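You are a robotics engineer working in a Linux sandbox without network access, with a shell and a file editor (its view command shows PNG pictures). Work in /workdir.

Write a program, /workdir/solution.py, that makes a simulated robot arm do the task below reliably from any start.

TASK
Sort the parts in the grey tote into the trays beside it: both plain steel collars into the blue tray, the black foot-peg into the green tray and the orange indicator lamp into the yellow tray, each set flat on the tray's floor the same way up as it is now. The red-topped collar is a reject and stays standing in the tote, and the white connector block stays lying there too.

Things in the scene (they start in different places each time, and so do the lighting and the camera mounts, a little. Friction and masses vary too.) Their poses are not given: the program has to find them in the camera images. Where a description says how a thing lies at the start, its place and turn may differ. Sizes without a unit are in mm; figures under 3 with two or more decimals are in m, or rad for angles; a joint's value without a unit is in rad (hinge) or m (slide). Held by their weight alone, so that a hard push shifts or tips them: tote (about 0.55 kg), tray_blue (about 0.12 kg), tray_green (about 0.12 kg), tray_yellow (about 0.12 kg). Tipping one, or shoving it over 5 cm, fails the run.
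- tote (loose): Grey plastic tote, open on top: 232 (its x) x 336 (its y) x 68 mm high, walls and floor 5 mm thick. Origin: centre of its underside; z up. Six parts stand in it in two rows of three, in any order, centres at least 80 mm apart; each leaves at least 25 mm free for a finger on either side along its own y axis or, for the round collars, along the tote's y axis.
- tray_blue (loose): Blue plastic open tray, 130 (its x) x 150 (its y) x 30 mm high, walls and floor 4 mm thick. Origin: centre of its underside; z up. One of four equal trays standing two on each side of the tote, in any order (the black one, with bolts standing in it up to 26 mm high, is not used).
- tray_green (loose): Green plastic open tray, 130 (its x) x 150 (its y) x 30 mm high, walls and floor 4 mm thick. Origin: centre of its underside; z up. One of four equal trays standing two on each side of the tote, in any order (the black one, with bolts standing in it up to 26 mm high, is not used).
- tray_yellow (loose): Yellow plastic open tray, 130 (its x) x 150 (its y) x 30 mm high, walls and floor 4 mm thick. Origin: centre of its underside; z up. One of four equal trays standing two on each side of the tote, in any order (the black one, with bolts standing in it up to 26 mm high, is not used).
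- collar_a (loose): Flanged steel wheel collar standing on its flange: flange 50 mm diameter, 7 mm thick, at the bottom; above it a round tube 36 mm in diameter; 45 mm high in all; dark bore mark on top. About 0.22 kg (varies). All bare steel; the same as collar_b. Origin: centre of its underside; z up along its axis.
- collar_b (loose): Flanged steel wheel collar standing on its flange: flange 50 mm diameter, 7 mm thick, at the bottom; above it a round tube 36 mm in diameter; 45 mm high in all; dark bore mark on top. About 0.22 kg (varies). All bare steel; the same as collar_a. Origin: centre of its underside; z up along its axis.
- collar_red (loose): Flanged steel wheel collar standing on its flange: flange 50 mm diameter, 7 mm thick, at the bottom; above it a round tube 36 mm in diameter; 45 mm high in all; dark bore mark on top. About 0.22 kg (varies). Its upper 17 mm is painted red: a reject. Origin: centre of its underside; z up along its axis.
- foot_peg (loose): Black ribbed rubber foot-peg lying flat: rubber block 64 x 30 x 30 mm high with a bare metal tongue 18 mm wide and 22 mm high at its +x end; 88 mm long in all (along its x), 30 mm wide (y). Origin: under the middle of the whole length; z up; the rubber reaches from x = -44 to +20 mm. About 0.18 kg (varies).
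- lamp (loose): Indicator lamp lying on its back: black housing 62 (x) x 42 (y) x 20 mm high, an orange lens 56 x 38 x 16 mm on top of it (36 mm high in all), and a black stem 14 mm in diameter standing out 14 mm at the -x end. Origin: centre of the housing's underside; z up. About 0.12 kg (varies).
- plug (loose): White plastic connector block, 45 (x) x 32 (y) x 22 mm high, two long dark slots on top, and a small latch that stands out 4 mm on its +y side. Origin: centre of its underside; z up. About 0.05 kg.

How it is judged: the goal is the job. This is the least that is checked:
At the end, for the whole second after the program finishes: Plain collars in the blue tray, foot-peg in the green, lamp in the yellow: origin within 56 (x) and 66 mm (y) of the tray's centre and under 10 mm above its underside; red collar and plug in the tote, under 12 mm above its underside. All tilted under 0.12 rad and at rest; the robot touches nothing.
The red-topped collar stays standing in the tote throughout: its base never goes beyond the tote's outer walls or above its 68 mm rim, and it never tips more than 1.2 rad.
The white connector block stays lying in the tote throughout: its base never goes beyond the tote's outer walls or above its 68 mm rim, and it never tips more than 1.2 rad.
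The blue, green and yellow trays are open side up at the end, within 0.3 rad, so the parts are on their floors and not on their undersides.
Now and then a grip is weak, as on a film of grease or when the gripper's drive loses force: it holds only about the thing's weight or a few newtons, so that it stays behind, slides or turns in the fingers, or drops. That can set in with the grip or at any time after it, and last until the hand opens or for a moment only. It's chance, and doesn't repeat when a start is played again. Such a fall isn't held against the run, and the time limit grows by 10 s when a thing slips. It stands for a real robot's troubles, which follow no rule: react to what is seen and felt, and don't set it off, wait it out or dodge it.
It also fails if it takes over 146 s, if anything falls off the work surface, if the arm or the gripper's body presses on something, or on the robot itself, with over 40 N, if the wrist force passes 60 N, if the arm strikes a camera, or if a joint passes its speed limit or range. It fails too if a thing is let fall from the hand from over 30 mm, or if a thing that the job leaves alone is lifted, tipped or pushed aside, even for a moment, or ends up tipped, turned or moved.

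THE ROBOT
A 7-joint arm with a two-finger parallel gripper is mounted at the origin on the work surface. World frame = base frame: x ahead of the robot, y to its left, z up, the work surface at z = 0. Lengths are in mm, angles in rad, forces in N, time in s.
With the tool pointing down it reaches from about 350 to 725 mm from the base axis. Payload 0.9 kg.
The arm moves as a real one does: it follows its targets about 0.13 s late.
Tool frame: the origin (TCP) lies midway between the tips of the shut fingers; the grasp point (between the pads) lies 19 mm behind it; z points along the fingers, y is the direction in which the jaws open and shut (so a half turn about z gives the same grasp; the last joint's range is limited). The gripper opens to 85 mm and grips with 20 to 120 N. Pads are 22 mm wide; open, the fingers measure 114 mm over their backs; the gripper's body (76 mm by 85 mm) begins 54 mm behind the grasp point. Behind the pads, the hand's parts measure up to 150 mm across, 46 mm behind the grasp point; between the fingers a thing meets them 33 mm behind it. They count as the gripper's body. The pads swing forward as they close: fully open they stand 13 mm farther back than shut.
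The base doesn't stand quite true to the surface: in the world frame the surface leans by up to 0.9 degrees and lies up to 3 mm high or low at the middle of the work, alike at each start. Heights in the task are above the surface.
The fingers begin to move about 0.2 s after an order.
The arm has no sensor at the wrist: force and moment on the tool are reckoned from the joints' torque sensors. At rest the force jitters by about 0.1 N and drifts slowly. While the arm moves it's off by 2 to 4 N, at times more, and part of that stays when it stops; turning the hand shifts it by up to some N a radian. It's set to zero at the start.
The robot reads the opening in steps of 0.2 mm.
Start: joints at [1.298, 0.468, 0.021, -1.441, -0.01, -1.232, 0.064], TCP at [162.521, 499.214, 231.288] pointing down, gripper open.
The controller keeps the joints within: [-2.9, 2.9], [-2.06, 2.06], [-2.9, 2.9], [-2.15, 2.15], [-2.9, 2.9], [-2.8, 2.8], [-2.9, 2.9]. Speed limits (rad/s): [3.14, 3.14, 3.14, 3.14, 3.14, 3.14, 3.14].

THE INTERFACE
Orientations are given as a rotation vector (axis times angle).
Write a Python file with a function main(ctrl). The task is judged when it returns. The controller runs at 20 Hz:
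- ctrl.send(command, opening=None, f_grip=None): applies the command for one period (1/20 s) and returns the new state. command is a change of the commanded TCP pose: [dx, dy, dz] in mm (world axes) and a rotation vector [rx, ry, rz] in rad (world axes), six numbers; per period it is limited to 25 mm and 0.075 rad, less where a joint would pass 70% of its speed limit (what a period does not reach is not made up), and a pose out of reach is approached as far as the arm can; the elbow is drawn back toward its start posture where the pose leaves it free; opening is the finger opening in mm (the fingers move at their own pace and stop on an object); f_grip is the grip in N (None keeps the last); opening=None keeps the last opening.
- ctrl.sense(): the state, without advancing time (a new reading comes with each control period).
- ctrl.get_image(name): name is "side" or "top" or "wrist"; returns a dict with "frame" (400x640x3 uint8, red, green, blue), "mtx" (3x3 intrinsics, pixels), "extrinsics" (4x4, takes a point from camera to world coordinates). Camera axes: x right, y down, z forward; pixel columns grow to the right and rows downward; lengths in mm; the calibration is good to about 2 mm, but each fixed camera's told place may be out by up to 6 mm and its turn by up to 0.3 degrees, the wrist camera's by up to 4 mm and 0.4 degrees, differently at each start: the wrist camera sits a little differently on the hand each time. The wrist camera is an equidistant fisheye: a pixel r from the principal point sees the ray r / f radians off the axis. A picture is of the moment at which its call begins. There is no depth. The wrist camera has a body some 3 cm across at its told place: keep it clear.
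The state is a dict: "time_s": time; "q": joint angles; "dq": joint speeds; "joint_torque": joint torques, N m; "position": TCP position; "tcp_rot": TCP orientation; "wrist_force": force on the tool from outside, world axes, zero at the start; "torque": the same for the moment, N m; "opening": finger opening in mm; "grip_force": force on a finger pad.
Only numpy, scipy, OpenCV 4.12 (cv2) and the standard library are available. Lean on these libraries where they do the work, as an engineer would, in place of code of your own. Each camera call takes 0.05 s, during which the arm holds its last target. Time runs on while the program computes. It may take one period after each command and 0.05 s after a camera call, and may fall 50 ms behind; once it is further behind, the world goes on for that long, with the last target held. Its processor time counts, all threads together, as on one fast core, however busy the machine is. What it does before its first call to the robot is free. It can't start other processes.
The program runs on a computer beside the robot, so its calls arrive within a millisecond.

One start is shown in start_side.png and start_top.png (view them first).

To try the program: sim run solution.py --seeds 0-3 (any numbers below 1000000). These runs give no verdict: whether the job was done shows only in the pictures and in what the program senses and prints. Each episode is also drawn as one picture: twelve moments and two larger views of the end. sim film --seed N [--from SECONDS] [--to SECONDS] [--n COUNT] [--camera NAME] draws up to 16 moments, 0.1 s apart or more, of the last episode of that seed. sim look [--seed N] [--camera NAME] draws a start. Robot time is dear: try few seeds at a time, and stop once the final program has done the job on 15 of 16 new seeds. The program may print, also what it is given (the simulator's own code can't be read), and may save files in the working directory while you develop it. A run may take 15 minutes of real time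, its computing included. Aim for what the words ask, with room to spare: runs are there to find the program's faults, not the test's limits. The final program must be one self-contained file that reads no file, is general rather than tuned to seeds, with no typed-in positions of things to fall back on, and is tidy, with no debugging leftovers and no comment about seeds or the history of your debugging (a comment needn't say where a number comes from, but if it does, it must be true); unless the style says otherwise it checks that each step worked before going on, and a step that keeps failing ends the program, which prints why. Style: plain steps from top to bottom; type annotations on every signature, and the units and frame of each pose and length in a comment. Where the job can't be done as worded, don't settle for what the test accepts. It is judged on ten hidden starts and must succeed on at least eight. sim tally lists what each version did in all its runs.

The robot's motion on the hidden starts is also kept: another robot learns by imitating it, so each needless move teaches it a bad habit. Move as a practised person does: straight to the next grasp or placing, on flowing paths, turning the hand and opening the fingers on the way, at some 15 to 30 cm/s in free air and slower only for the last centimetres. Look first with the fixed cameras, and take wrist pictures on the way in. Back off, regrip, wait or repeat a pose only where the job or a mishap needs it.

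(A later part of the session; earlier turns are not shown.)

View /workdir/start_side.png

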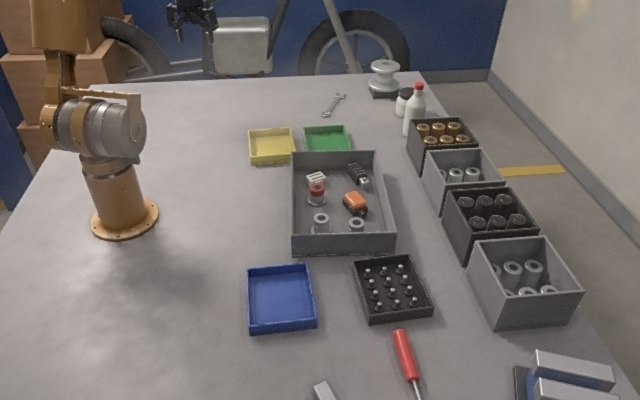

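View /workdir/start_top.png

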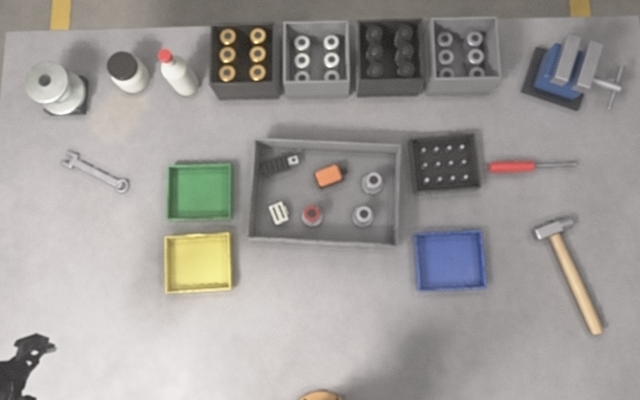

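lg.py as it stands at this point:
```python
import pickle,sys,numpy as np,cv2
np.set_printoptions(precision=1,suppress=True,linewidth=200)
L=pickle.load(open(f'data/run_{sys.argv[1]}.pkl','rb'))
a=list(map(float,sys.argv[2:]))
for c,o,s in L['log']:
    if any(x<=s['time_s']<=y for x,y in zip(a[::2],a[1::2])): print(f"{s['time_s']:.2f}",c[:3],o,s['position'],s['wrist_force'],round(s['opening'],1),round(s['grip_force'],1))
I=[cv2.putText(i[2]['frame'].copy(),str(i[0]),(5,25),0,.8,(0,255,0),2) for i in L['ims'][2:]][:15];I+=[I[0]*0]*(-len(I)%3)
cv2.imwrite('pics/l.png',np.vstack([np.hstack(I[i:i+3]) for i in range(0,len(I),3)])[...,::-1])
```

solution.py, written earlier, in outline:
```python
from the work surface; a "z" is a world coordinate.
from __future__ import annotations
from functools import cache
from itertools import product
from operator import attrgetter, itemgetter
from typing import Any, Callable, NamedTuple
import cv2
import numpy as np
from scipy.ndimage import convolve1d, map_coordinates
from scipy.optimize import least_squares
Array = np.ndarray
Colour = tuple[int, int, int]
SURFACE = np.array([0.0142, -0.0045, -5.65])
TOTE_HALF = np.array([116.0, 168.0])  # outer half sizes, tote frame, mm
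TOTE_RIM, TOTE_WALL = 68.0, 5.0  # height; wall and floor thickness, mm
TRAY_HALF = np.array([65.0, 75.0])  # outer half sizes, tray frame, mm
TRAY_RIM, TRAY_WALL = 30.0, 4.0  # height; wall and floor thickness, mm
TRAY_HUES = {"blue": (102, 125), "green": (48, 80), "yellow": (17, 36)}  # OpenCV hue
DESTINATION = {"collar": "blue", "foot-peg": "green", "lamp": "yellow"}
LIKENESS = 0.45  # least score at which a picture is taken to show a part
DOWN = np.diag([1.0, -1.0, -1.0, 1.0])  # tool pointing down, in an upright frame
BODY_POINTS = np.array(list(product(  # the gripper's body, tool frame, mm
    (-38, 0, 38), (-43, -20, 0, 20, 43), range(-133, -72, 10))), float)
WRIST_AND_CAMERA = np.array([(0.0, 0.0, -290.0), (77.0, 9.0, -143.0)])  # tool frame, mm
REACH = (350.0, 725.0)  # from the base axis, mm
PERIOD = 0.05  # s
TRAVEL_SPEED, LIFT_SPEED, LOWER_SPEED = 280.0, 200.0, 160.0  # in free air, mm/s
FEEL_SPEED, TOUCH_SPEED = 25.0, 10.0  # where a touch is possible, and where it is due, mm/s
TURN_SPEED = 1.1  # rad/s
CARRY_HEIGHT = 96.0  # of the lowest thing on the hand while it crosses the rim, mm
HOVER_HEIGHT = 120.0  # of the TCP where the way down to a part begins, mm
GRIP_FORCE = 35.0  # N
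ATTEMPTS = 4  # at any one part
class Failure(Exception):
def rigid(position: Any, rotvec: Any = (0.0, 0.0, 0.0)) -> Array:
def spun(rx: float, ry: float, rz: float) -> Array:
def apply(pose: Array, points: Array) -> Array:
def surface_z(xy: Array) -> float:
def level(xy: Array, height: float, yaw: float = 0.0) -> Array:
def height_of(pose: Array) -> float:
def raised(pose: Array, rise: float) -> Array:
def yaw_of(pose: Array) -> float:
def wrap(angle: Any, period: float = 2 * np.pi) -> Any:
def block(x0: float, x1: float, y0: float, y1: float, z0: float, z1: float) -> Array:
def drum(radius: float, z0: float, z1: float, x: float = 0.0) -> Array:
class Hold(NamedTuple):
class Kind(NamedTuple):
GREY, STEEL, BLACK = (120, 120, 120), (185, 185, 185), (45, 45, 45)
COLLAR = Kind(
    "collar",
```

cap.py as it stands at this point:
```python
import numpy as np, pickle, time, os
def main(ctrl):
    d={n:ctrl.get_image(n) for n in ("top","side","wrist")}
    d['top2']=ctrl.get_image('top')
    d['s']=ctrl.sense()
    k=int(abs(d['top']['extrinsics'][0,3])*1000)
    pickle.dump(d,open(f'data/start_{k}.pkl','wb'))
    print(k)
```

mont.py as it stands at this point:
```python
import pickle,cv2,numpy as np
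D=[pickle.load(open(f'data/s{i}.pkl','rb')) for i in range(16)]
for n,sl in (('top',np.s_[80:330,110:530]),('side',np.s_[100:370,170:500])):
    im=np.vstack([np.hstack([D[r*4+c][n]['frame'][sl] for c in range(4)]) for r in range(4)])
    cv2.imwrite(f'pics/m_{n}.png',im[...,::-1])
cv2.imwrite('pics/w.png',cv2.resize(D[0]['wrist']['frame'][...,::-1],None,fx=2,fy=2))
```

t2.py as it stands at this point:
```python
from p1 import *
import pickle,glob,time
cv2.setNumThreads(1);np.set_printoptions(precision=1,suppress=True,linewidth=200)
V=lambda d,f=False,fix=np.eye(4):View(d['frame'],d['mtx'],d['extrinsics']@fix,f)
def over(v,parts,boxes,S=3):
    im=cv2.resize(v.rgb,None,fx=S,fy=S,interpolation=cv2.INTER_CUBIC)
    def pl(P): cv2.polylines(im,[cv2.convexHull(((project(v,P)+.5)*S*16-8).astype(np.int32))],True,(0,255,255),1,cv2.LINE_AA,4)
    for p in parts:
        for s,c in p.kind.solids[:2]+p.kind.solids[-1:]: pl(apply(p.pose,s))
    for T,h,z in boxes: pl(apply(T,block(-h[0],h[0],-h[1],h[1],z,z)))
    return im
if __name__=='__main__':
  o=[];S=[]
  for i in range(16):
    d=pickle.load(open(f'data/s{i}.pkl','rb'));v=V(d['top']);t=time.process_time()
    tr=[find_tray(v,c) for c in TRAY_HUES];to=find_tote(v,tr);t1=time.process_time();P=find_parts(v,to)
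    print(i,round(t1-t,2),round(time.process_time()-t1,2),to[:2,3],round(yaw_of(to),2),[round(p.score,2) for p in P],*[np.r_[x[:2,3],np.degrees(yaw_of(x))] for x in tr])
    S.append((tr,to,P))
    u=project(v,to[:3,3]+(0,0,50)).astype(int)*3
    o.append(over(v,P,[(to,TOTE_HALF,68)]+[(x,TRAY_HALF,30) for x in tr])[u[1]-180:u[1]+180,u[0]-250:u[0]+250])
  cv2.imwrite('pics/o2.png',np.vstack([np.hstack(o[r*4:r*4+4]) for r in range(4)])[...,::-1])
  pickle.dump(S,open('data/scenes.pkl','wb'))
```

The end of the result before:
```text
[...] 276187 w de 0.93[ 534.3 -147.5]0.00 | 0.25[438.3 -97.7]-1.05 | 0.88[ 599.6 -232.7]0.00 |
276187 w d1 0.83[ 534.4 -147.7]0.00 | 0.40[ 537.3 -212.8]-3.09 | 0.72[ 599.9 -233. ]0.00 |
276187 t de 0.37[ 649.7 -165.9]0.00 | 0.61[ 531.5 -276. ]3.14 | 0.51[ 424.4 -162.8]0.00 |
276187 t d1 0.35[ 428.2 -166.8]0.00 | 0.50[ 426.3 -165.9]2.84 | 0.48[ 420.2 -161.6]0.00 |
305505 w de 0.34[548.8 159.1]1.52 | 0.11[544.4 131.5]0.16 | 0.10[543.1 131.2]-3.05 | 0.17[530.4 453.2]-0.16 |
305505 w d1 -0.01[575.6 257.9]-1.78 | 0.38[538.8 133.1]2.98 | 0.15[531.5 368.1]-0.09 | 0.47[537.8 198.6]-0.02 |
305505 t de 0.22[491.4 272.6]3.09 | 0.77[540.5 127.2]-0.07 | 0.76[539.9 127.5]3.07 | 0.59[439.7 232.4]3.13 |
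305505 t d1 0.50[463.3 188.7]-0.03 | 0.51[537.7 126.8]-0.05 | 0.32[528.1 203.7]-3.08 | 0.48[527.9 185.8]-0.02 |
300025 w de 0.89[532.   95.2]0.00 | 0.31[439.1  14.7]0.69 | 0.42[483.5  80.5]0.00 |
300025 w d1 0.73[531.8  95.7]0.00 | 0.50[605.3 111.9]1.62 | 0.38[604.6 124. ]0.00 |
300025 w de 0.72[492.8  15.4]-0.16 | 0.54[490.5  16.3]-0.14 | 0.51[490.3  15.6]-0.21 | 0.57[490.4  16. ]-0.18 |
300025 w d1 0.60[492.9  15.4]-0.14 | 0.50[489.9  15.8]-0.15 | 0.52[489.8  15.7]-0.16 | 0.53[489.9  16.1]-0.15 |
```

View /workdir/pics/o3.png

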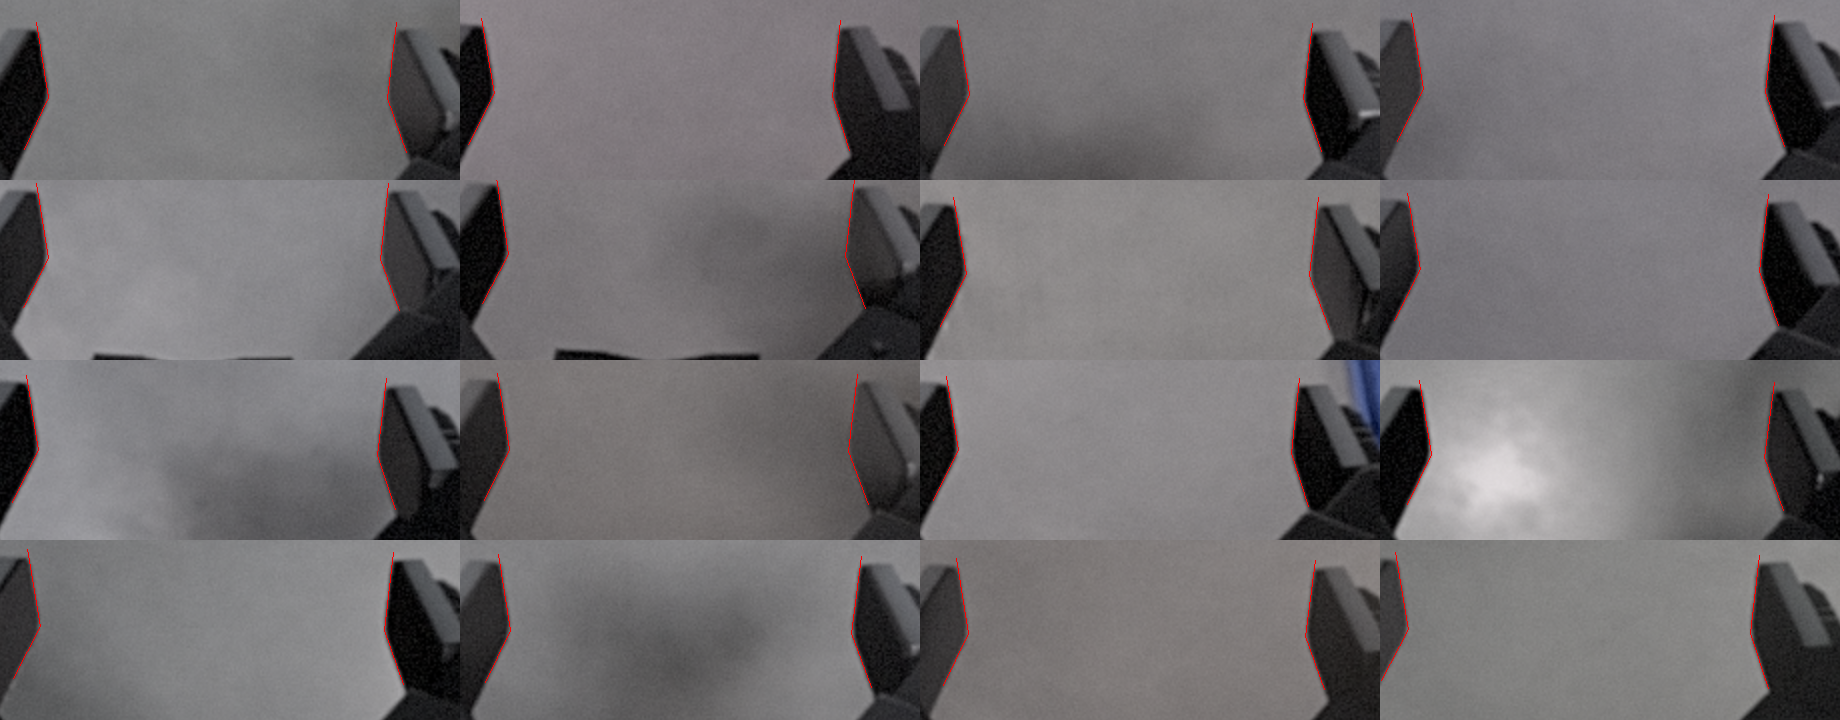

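```bash
cd /workdir; cat > chk.py <<'E'
from solution import *
import pickle,sys
np.set_printoptions(precision=1,suppress=True,linewidth=200)
V=lambda d,f=False,fix=np.eye(4):View(d['frame'],d['mtx'],d['extrinsics']@fix,f)
for f in sys.argv[1:]:
    L=pickle.load(open(f,'rb'));I=L['ims'];a=V([i for i in I if i[1]=='top'][0][2]);b=V(I[-2][2])
    tr=[find_tray(a,c) for c in TRAY_HUES];to=find_tote(a,tr);P=find_parts(a,to)
    c,t2=fit_rim(b,to,10,np.linspace(-.04,.04,17),1.)
    o=[]
    for p in P[1:3]:
        q=match(b,p.kind,p.pose,12,np.linspace(-.16,.16,5),1.5);o.append(f'{(q.pose-p.pose)[:2,3]}' if q.score>.55 else 'hidden')
    print(f[-10:-4],'tote',(t2-to)[:2,3],round(yaw_of(t2)-yaw_of(to),3),*o,'minscore %.2f'%min(p.score for p in P),'qmax',np.abs([s['q'] for _,_,s in L['log']]).max(0).round(2).tolist())
E
python3 chk.py data/run_*.pkl; python3 lg.py 276187 9.2 10.3 13.6 14.2
```

```text
265848 tote [ 1. -0.] 0.0 [-0.1  0.1] [0.2 0. ] minscore 0.68 qmax [1.3, 0.95, 0.14, 1.93, 0.12, 1.23, 1.43]
268839 tote [0. 0.] -0.005 [0.1 0. ] [-0.2  0. ] minscore 0.70 qmax [1.3, 0.98, 0.5, 2.09, 0.25, 1.23, 1.38]
269849 tote [0.1 1. ] 0.0 [0. 0.] [-0.4  0.2] minscore 0.78 qmax [1.3, 0.98, 0.22, 1.87, 0.15, 1.42, 0.64]
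275659 tote [0. 0.] 0.0 [ 0.2 -0.1] [ 0.  -0.1] minscore 0.68 qmax [1.3, 1.0, 0.33, 1.92, 0.24, 1.23, 1.77]
276187 tote [0. 0.] 0.0 [-0.   0.1] [-0.1  0. ] minscore 0.73 qmax [1.3, 1.02, 0.26, 1.79, 0.17, 1.23, 1.1]
278911 tote [0. 0.] 0.0 [ 0.  -0.1] [-0.3  0.2] minscore 0.59 qmax [1.3, 1.02, 0.13, 1.72, 0.16, 1.4, 1.14]
279141 tote [0. 0.] 0.0 [ 0.1 -0.5] [-0.4 -0.3] minscore 0.72 qmax [1.3, 0.97, 0.15, 1.88, 0.13, 1.23, 1.47]
280197 tote [0. 0.] -0.005 [ 0.3 -0. ] [ 0.2 -0. ] minscore 0.64 qmax [1.3, 1.04, 0.23, 2.08, 0.2, 1.7, 1.91]
286624 tote [0. 0.] 0.0 [0. 0.] [0.1 0. ] minscore 0.69 qmax [1.3, 1.14, 0.24, 1.9, 0.29, 1.65, 1.72]
288516 tote [0. 1.] -0.005 [-0. -0.] [-0.  -0.1] minscore 0.77 qmax [1.3, 1.04, 0.18, 1.76, 0.11, 1.23, 1.77]
293213 tote [0. 0.] 0.0 [-0.  0.] [ 0.  -0.1] minscore 0.75 qmax [1.3, 1.08, 0.21, 1.73, 0.16, 1.29, 1.87]
300025 tote [0. 0.] 0.0 [0.1 0. ] [0.2 0.2] minscore 0.76 qmax [1.3, 0.92, 0.23, 1.88, 0.14, 1.23, 0.94]
300844 tote [0. 0.] 0.0 [-0.3 -0.1] [-0.2 -0. ] minscore 0.63 qmax [1.3, 0.84, 0.22, 1.81, 0.17, 1.23, 0.97]
303035 tote [-10.    0.4] -0.005 [0.  0.1] [-0.1 -0. ] minscore 0.70 qmax [1.3, 0.72, 0.17, 1.74, 0.1, 1.23, 0.66]
305505 tote [0. 1.] 0.0 [ 0.1 -0.1] [-1.  -1.2] minscore 0.72 qmax [1.3, 0.89, 0.11, 1.89, 0.06, 1.34, 1.37]
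9.22 [0. 0. 0.] 0 [593.4 133.6  27.3] [ 0.4 -2.1  1.8] 50.1 0.0
9.28 [0. 0. 0.] 0 [593.4 133.8  27.1] [ 0.5 -2.1  1.8] 50.1 0.0
9.32 [0. 0. 0.] 0 [593.5 134.   27.1] [ 0.4 -2.2  1.4] 44.1 0.0
9.38 [0. 0. 0.] 0 [593.6 134.2  27.1] [-0.3 -1.   3. ] 36.8 0.7
9.43 [0. 0. 0.] 0 [593.8 134.2  27.2] [-0.7 -0.9 10.3] 34.8 35.7
9.47 [0.  0.  0.2] None [593.8 134.2  27.2] [-1.4 -1.5 12.4] 34.8 36.0
9.53 [0.  0.  0.9] None [593.8 134.2  27.2] [-2.3 -1.7 13.6] 34.8 36.1
9.57 [0.  0.  2.2] None [593.8 134.2  27.2] [-3.2 -1.8 14.6] 34.8 36.2
9.62 [0. 0. 4.] None [593.8 134.2  27.2] [-0.1 -1.5  9. ] 34.8 35.7
9.68 [0. 0. 6.] None [593.2 134.2  27.4] [ 0.3 -2.  -2.2] 34.8 35.1
9.72 [0.  0.  7.8] None [591.4 133.8  29.1] [-0.5 -2.3 -2.3] 34.8 35.1
9.78 [0.  0.  9.1] None [589.6 133.4  33.3] [-0.7 -2.5 -3.1] 34.8 35.1
9.82 [0.  0.  9.8] None [589.3 133.2  40.4] [-0.8 -2.  -2.7] 34.8 35.1
9.88 [ 0.  0. 10.] None [590.1 133.3  49.6] [-0.2 -1.9 -2.9] 34.8 35.1
9.93 [-0.1 -0.2  9.8] None [590.9 133.5  59.7] [ 0.4 -1.1 -1.5] 34.8 35.1
9.97 [-0.2 -1.1  9.2] None [591.3 133.6  69.7] [ 0.3 -1.9 -1.1] 34.8 35.1
10.03 [-0.6 -2.8  7.9] None [591.5 133.4  79.6] [ 0.3 -1.1 -0.8] 34.8 35.1
10.07 [-1.1 -5.2  6.2] None [591.4 132.5  88.9] [ 0.4 -0.2 -0.3] 34.8 35.2
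10.12 [-1.7 -7.9  4.2] None [591.2 130.2  97.2] [-0.3 -0.3 -0.6] 34.8 35.2
10.18 [ -2.3 -10.4   2.4] None [590.8 126.3 104.4] [-1.   0.1 -1.4] 34.8 35.1
10.22 [ -2.7 -12.3   1. ] None [590.9 120.9 110.5] [0.7 0.7 0.3] 34.8 35.2
10.28 [ -2.9 -13.3   0.3] None [589.6 112.5 114.5] [ 0.7  0.3 -0.1] 34.8 35.2
13.62 [-2.9 13.5  1.6] 50 [511.2 -48.1 112.6] [-1.  -2.6  1.8] 50.1 0.0
13.68 [-2.7 12.9  1.2] 50 [508.3 -34.4 114.3] [-1.1 -2.9  0.4] 50.1 0.0
13.72 [-2.4 11.5  0.2] 50 [505.5 -20.9 115.9] [-0.2 -3.1  0.4] 50.1 0.0
13.78 [-2.   9.4 -1.3] 50 [502.8  -7.9 117.1] [-0.2 -2.7  0.5] 50.1 0.0
13.82 [-1.4  6.8 -3.2] 50 [500.4   4.  117.5] [ 0.6 -2.8  1.2] 50.1 0.0
13.93 [ -1.4   6.6 -11.6] None [496.8  21.3 115.3] [-0.9 -1.3  0.7] 50.1 0.0
13.97 [-0.6  1.7 -7.5] None [496.5  25.8 113.1] [-1.  -2.1  1.7] 50.1 0.0
14.03 [-0.6  1.4 -7.9] None [496.4  29.3 107.9] [ 0.1 -2.   1.4] 50.1 0.0
14.07 [-0.6  1.3 -8. ] None [495.4  31.9 100.5] [-0.6 -1.7  1.1] 50.1 0.0
14.12 [-0.4  1.  -7.9] None [494.3  33.8  92.5] [-0.9 -1.8  0.3] 50.1 0.0
14.18 [-0.1  0.4 -7.7] None [493.6  35.   84.4] [-1.  -2.6  0.1] 50.1 0.0
```

```bash
cd /workdir; sim run cap.py --seeds 16-47 > map.txt; python3 - <<'E'
import re,os
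t=open('map.txt').read()
for s,k in zip(re.findall(r'seed (\d+):',t),re.findall(r'    (\d{6})',t)): os.rename(f'data/start_{k}.pkl',f'data/s{s}.pkl')
E
cat > t6.py <<'E'
from solution import *
import pickle,glob
np.set_printoptions(precision=1,suppress=True,linewidth=200)
V=lambda d,f=False,fix=np.eye(4):View(d['frame'],d['mtx'],d['extrinsics']@fix,f)
s0=pickle.load(open('data/s0.pkl','rb'))['s'];T0=rigid(s0['position'],s0['tcp_rot'])
for f in sorted(glob.glob('data/run_*')):
    L=pickle.load(open(f,'rb'));I=L['ims'];a=V(I[1][2]);fix=calibrate_wrist(V(I[0][2],1),T0,85.4)
    tr=[find_tray(a,c) for c in TRAY_HUES];to=find_tote(a,tr);P=find_parts(a,to);A=[];B=[]
    ts=np.array([s['time_s'] for _,_,s in L['log']]);TT=[rigid(s['position'],s['tcp_rot']) for _,_,s in L['log']]
    for t,n,im in I[2:-2]:
        v=V(im,1,fix);k=np.abs(ts-t).argmin()
        for j,p in enumerate(P[1:3]):
            if np.linalg.norm((v.pose-p.pose)[:2,3])>150: continue
            q=refit(v,p,20)
            if q.score<.6: continue
            vel=(apply(TT[k]@np.linalg.inv(TT[k-1]),p.pose[:3,3])-p.pose[:3,3])/.05;r=p.pose[:3,3]+(0,0,30)-v.pose[:3,3];vel=vel-r*vel[2]/r[2]
            for c in(0,1): row=np.zeros(5);row[2*j+c]=1;row[4]=vel[c]/1000;A.append(row);B.append((q.pose-p.pose)[c,3])
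    if len(A)>5: x=np.linalg.lstsq(A,B,rcond=None)[0];print(f,len(A),x,np.std(np.array(A)@x-B).round(2))
E
python3 t6.py
cat > t7.py <<'E'
from solution import *
from t2 import over
import pickle
np.set_printoptions(precision=0,suppress=True,linewidth=200)
V=lambda d,f=False,fix=np.eye(4):View(d['frame'],d['mtx'],d['extrinsics']@fix,f)
o=[]
for i in range(48):
  d=pickle.load(open(f'data/s{i}.pkl','rb'));v=V(d['top']);s=d['s'];T=rigid(s['position'],s['tcp_rot'])
  try:
    fix=calibrate_wrist(V(d['wrist'],1),T,85.4)
    tr={c:find_tray(v,c) for c in TRAY_HUES};to=find_tote(v,list(tr.values()));P=find_parts(v,to);sc=Scene(to,tr,P)
    G=[(k,plan_grasp(sc,k,T)) for k in(0,3,4,5)]
    print(i,'cal%.1f'%np.linalg.norm(fix[:3,3]),'tote%.2f'%fit_rim(v,to,2,np.zeros(1),1.)[0],[round(p.score,2) for p in P],*[f'{g.cost:.1f}/{clearance(sc,k,apply(P[k].pose@g.tool,hand_points(g.opening))):.0f}' for k,g in G],np.array([np.linalg.norm(t[:2,3]) for t in tr.values()]))
    u=project(v,to[:3,3]+(0,0,50)).astype(int)*2
    if i>15:o.append(over(v,P,[(to,TOTE_HALF,68)]+[(x,TRAY_HALF,30) for x in tr.values()],2)[u[1]-120:u[1]+120,u[0]-245:u[0]+245])
  except Failure as e: print(i,e)
o+=[o[0]*0]*(32-len(o))
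cv2.imwrite('pics/o2.png',np.vstack([np.hstack(o[r*4:r*4+4]) for r in range(8)])[...,::-1])
E
python3 t7.py
```

View /workdir/pics/o2.png

```text
data/run_265848.pkl 6 [ 0.1  0.4  1.2  1.  -1.6] 0.84
data/run_268839.pkl 10 [ 4.7 -7.8  4.4 -9.1  0.1] 0.46
data/run_275659.pkl 14 [5.1 1.4 5.7 0.3 7.3] 0.79
data/run_276187.pkl 8 [ 0.3 -4.4  0.4 -2.4 10.4] 0.52
data/run_278911.pkl 8 [ 2.1  0.3  1.7 -0.3 -5.5] 0.38
data/run_279141.pkl 8 [-8.3 -0.5 -6.8  0.   1.2] 0.42
data/run_286624.pkl 12 [-4.4  0.4 -4.4  0.2 -0.5] 0.84
data/run_288516.pkl 16 [-0.4 -4.2 -0.7 -1.7 -3.1] 0.51
data/run_293213.pkl 14 [-2.1  3.7 -2.   4.5 -4.4] 0.86
data/run_300025.pkl 20 [ 3.1 -4.5  2.9 -4.   0.6] 0.36
data/run_300844.pkl 10 [-1.2  2.1 -0.7  4.   0.5] 0.69
data/run_305505.pkl 10 [-3.3  1.3 -0.8  0.3 -1.2] 0.74
0 cal3.2 tote0.53 [0.83, 0.88, 0.76, 0.7, 0.87, 0.9] 4.7/5 8.7/5 0.0/12 0.2/12 [511. 584. 651.]
1 cal2.1 tote0.56 [0.8, 0.86, 0.81, 0.7, 0.86, 0.88] 4.5/8 1.2/8 0.0/21 0.2/14 [635. 574. 470.]
2 cal3.4 tote0.51 [0.78, 0.83, 0.85, 0.64, 0.82, 0.82] 0.6/12 3.8/5 0.2/12 0.2/10 [434. 522. 592.]
3 cal2.0 tote0.53 [0.8, 0.85, 0.75, 0.76, 0.82, 0.82] 0.8/14 1.8/8 0.0/11 0.4/13 [705. 693. 525.]
4 cal4.1 tote0.58 [0.8, 0.89, 0.79, 0.78, 0.9, 0.88] 3.7/9 1.5/6 0.4/11 0.3/12 [464. 606. 474.]
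5 cal4.0 tote0.52 [0.75, 0.81, 0.81, 0.59, 0.86, 0.77] 4.0/8 3.8/7 0.4/14 0.0/16 [654. 487. 498.]
6 cal3.3 tote0.51 [0.8, 0.91, 0.88, 0.75, 0.9, 0.87] 2.6/28 3.4/5 0.0/11 0.0/10 [618. 487. 645.]
7 cal0.6 tote0.62 [0.7, 0.91, 0.72, 0.68, 0.84, 0.78] 3.1/10 0.5/17 0.5/15 0.4/15 [483. 652. 499.]
8 cal1.0 tote0.48 [0.79, 0.87, 0.86, 0.63, 0.89, 0.87] 3.1/5 0.6/18 0.0/15 0.3/13 [485. 488. 643.]
9 cal2.6 tote0.54 [0.79, 0.87, 0.82, 0.72, 0.83, 0.84] 5.9/5 0.1/16 0.0/13 0.3/10 [494. 670. 530.]
10 cal3.2 tote0.55 [0.8, 0.84, 0.83, 0.71, 0.82, 0.81] 1.8/7 3.3/4 0.0/24 0.2/10 [494. 552. 635.]
11 cal3.9 tote0.55 [0.81, 0.9, 0.78, 0.68, 0.89, 0.88] 0.3/8 1.6/8 0.0/10 0.4/10 [641. 539. 519.]
12 cal2.8 tote0.45 [0.79, 0.9, 0.84, 0.77, 0.9, 0.85] 0.6/11 0.5/8 0.4/14 0.4/10 [543. 502. 696.]
13 cal3.1 tote0.40 [0.77, 0.88, 0.87, 0.7, 0.88, 0.82] 2.0/7 1.1/14 0.2/12 5.8/1 [548. 575. 668.]
14 cal2.4 tote0.60 [0.79, 0.87, 0.82, 0.76, 0.88, 0.85] 1.4/7 1.3/8 0.4/16 0.2/12 [635. 464. 497.]
15 cal3.0 tote0.46 [0.78, 0.89, 0.75, 0.73, 0.89, 0.88] 0.8/15 0.3/10 0.1/10 0.2/11 [576. 552. 676.]
16 cal2.3 tote0.55 [0.81, 0.82, 0.79, 0.63, 0.89, 0.86] 0.8/19 4.8/4 0.4/11 0.0/20 [474. 571. 716.]
17 cal3.1 tote0.61 [0.72, 0.79, 0.86, 0.61, 0.78, 0.77] 5.3/6 13.7/-2 0.0/11 0.2/10 [461. 710. 570.]
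18 cal3.5 tote0.55 [0.82, 0.91, 0.82, 0.73, 0.87, 0.88] 2.0/4 0.9/11 0.0/17 1.5/5 [654. 685. 530.]
19 cal1.3 tote0.40 [0.8, 0.82, 0.78, 0.75, 0.86, 0.88] 0.8/21 12.9/-2 0.1/13 0.0/14 [570. 457. 638.]
20 cal1.8 tote0.46 [0.78, 0.9, 0.82, 0.71, 0.9, 0.89] 0.5/19 0.5/11 0.0/20 0.3/11 [554. 517. 668.]
21 cal2.0 tote0.58 [0.74, 0.72, 0.76, 0.72, 0.88, 0.88] 1.8/4 1.1/9 0.2/11 0.3/12 [556. 471. 645.]
22 cal2.7 tote0.55 [0.71, 0.9, 0.72, 0.69, 0.84, 0.85] 2.8/26 0.5/13 0.0/14 1.3/4 [488. 658. 500.]
23 cal3.3 tote0.49 [0.79, 0.9, 0.8, 0.7, 0.88, 0.88] 2.1/6 14.4/1 0.4/15 0.0/12 [623. 520. 516.]
24 cal3.9 tote0.47 [0.81, 0.86, 0.83, 0.77, 0.85, 0.86] 3.7/5 1.0/18 0.0/21 0.7/8 [532. 685. 653.]
25 cal1.9 tote0.39 [0.76, 0.87, 0.76, 0.76, 0.88, 0.85] 4.7/6 0.6/23 0.0/13 0.4/13 [508. 576. 674.]
26 cal2.9 tote0.55 [0.74, 0.84, 0.82, 0.78, 0.86, 0.87] 1.6/7 0.9/20 0.3/13 0.0/13 [428. 587. 431.]
27 cal3.8 tote0.62 [0.78, 0.91, 0.77, 0.67, 0.86, 0.83] 0.6/17 4.1/6 0.3/12 0.0/11 [605. 493. 621.]
28 cal2.8 tote0.55 [0.76, 0.85, 0.77, 0.68, 0.86, 0.88] 4.5/4 1.1/22 0.2/10 0.3/10 [471. 630. 527.]
29 cal2.8 tote0.51 [0.75, 0.9, 0.78, 0.73, 0.86, 0.84] 2.7/10 1.4/23 0.9/8 1.4/5 [548. 610. 689.]
30 cal3.0 tote0.35 [0.77, 0.91, 0.84, 0.74, 0.89, 0.87] 0.5/17 5.4/5 0.0/17 0.0/12 [646. 614. 516.]
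31 cal4.4 tote0.57 [0.81, 0.9, 0.81, 0.7, 0.89, 0.89] 1.0/10 0.2/10 0.0/20 0.2/10 [500. 644. 474.]
32 cal1.7 tote0.48 [0.82, 0.88, 0.83, 0.72, 0.86, 0.86] 4.0/8 0.9/21 1.0/7 0.0/22 [572. 667. 703.]
33 cal4.0 tote0.53 [0.83, 0.89, 0.77, 0.4, 0.88, 0.87] 3.6/4 12.2/-2 0.0/22 0.0/12 [440. 571. 612.]
34 cal2.3 tote0.47 [0.82, 0.89, 0.79, 0.74, 0.87, 0.87] 3.0/8 0.1/10 0.3/11 0.6/9 [503. 576. 421.]
35 cal4.3 tote0.56 [0.79, 0.87, 0.81, 0.78, 0.87, 0.83] 5.9/5 0.8/31 0.0/13 1.1/6 [605. 536. 430.]
36 cal3.4 tote0.61 [0.76, 0.88, 0.82, 0.73, 0.87, 0.84] 0.8/8 0.6/13 0.3/10 0.0/14 [463. 499. 642.]
37 cal3.4 tote0.47 [0.75, 0.79, 0.8, 0.71, 0.72, 0.76] 2.6/8 1.6/5 0.5/9 0.3/12 [663. 512. 659.]
38 cal2.7 tote0.44 [0.77, 0.92, 0.79, 0.71, 0.88, 0.9] 0.7/16 0.0/18 0.4/11 0.1/10 [624. 610. 461.]
39 cal3.1 tote0.50 [0.81, 0.86, 0.81, 0.69, 0.89, 0.85] 1.0/16 11.7/-1 0.3/11 1.3/5 [687. 484. 521.]
40 cal4.0 tote0.42 [0.78, 0.85, 0.82, 0.74, 0.82, 0.86] 3.0/5 0.7/19 0.4/12 0.0/19 [670. 522. 612.]
41 cal3.7 tote0.59 [0.71, 0.87, 0.79, 0.74, 0.81, 0.67] 1.0/12 2.5/4 0.4/15 0.4/12 [657. 491. 650.]
42 cal0.7 tote0.55 [0.82, 0.82, 0.82, 0.7, 0.85, 0.87] 3.6/7 2.3/11 0.0/14 0.8/13 [667. 655. 516.]
43 cal3.2 tote0.58 [0.78, 0.82, 0.85, 0.72, 0.79, 0.73] 1.5/8 0.1/16 0.3/14 10.1/-1 [536. 606. 459.]
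44 cal2.6 tote0.51 [0.79, 0.91, 0.8, 0.72, 0.86, 0.88] 0.1/14 1.1/17 0.2/9 0.4/13 [595. 607. 438.]
45 cal2.6 tote0.59 [0.84, 0.87, 0.84, 0.72, 0.83, 0.85] 2.7/5 4.3/4 0.0/23 0.0/22 [616. 466. 587.]
46 cal2.5 tote0.54 [0.8, 0.85, 0.82, 0.7, 0.86, 0.88] 1.3/13 2.1/8 0.0/19 0.0/17 [653. 444. 603.]
47 cal3.4 tote0.58 [0.79, 0.87, 0.81, 0.79, 0.86, 0.83] 2.6/8 0.3/19 0.2/10 0.0/13 [654. 481. 640.]
```

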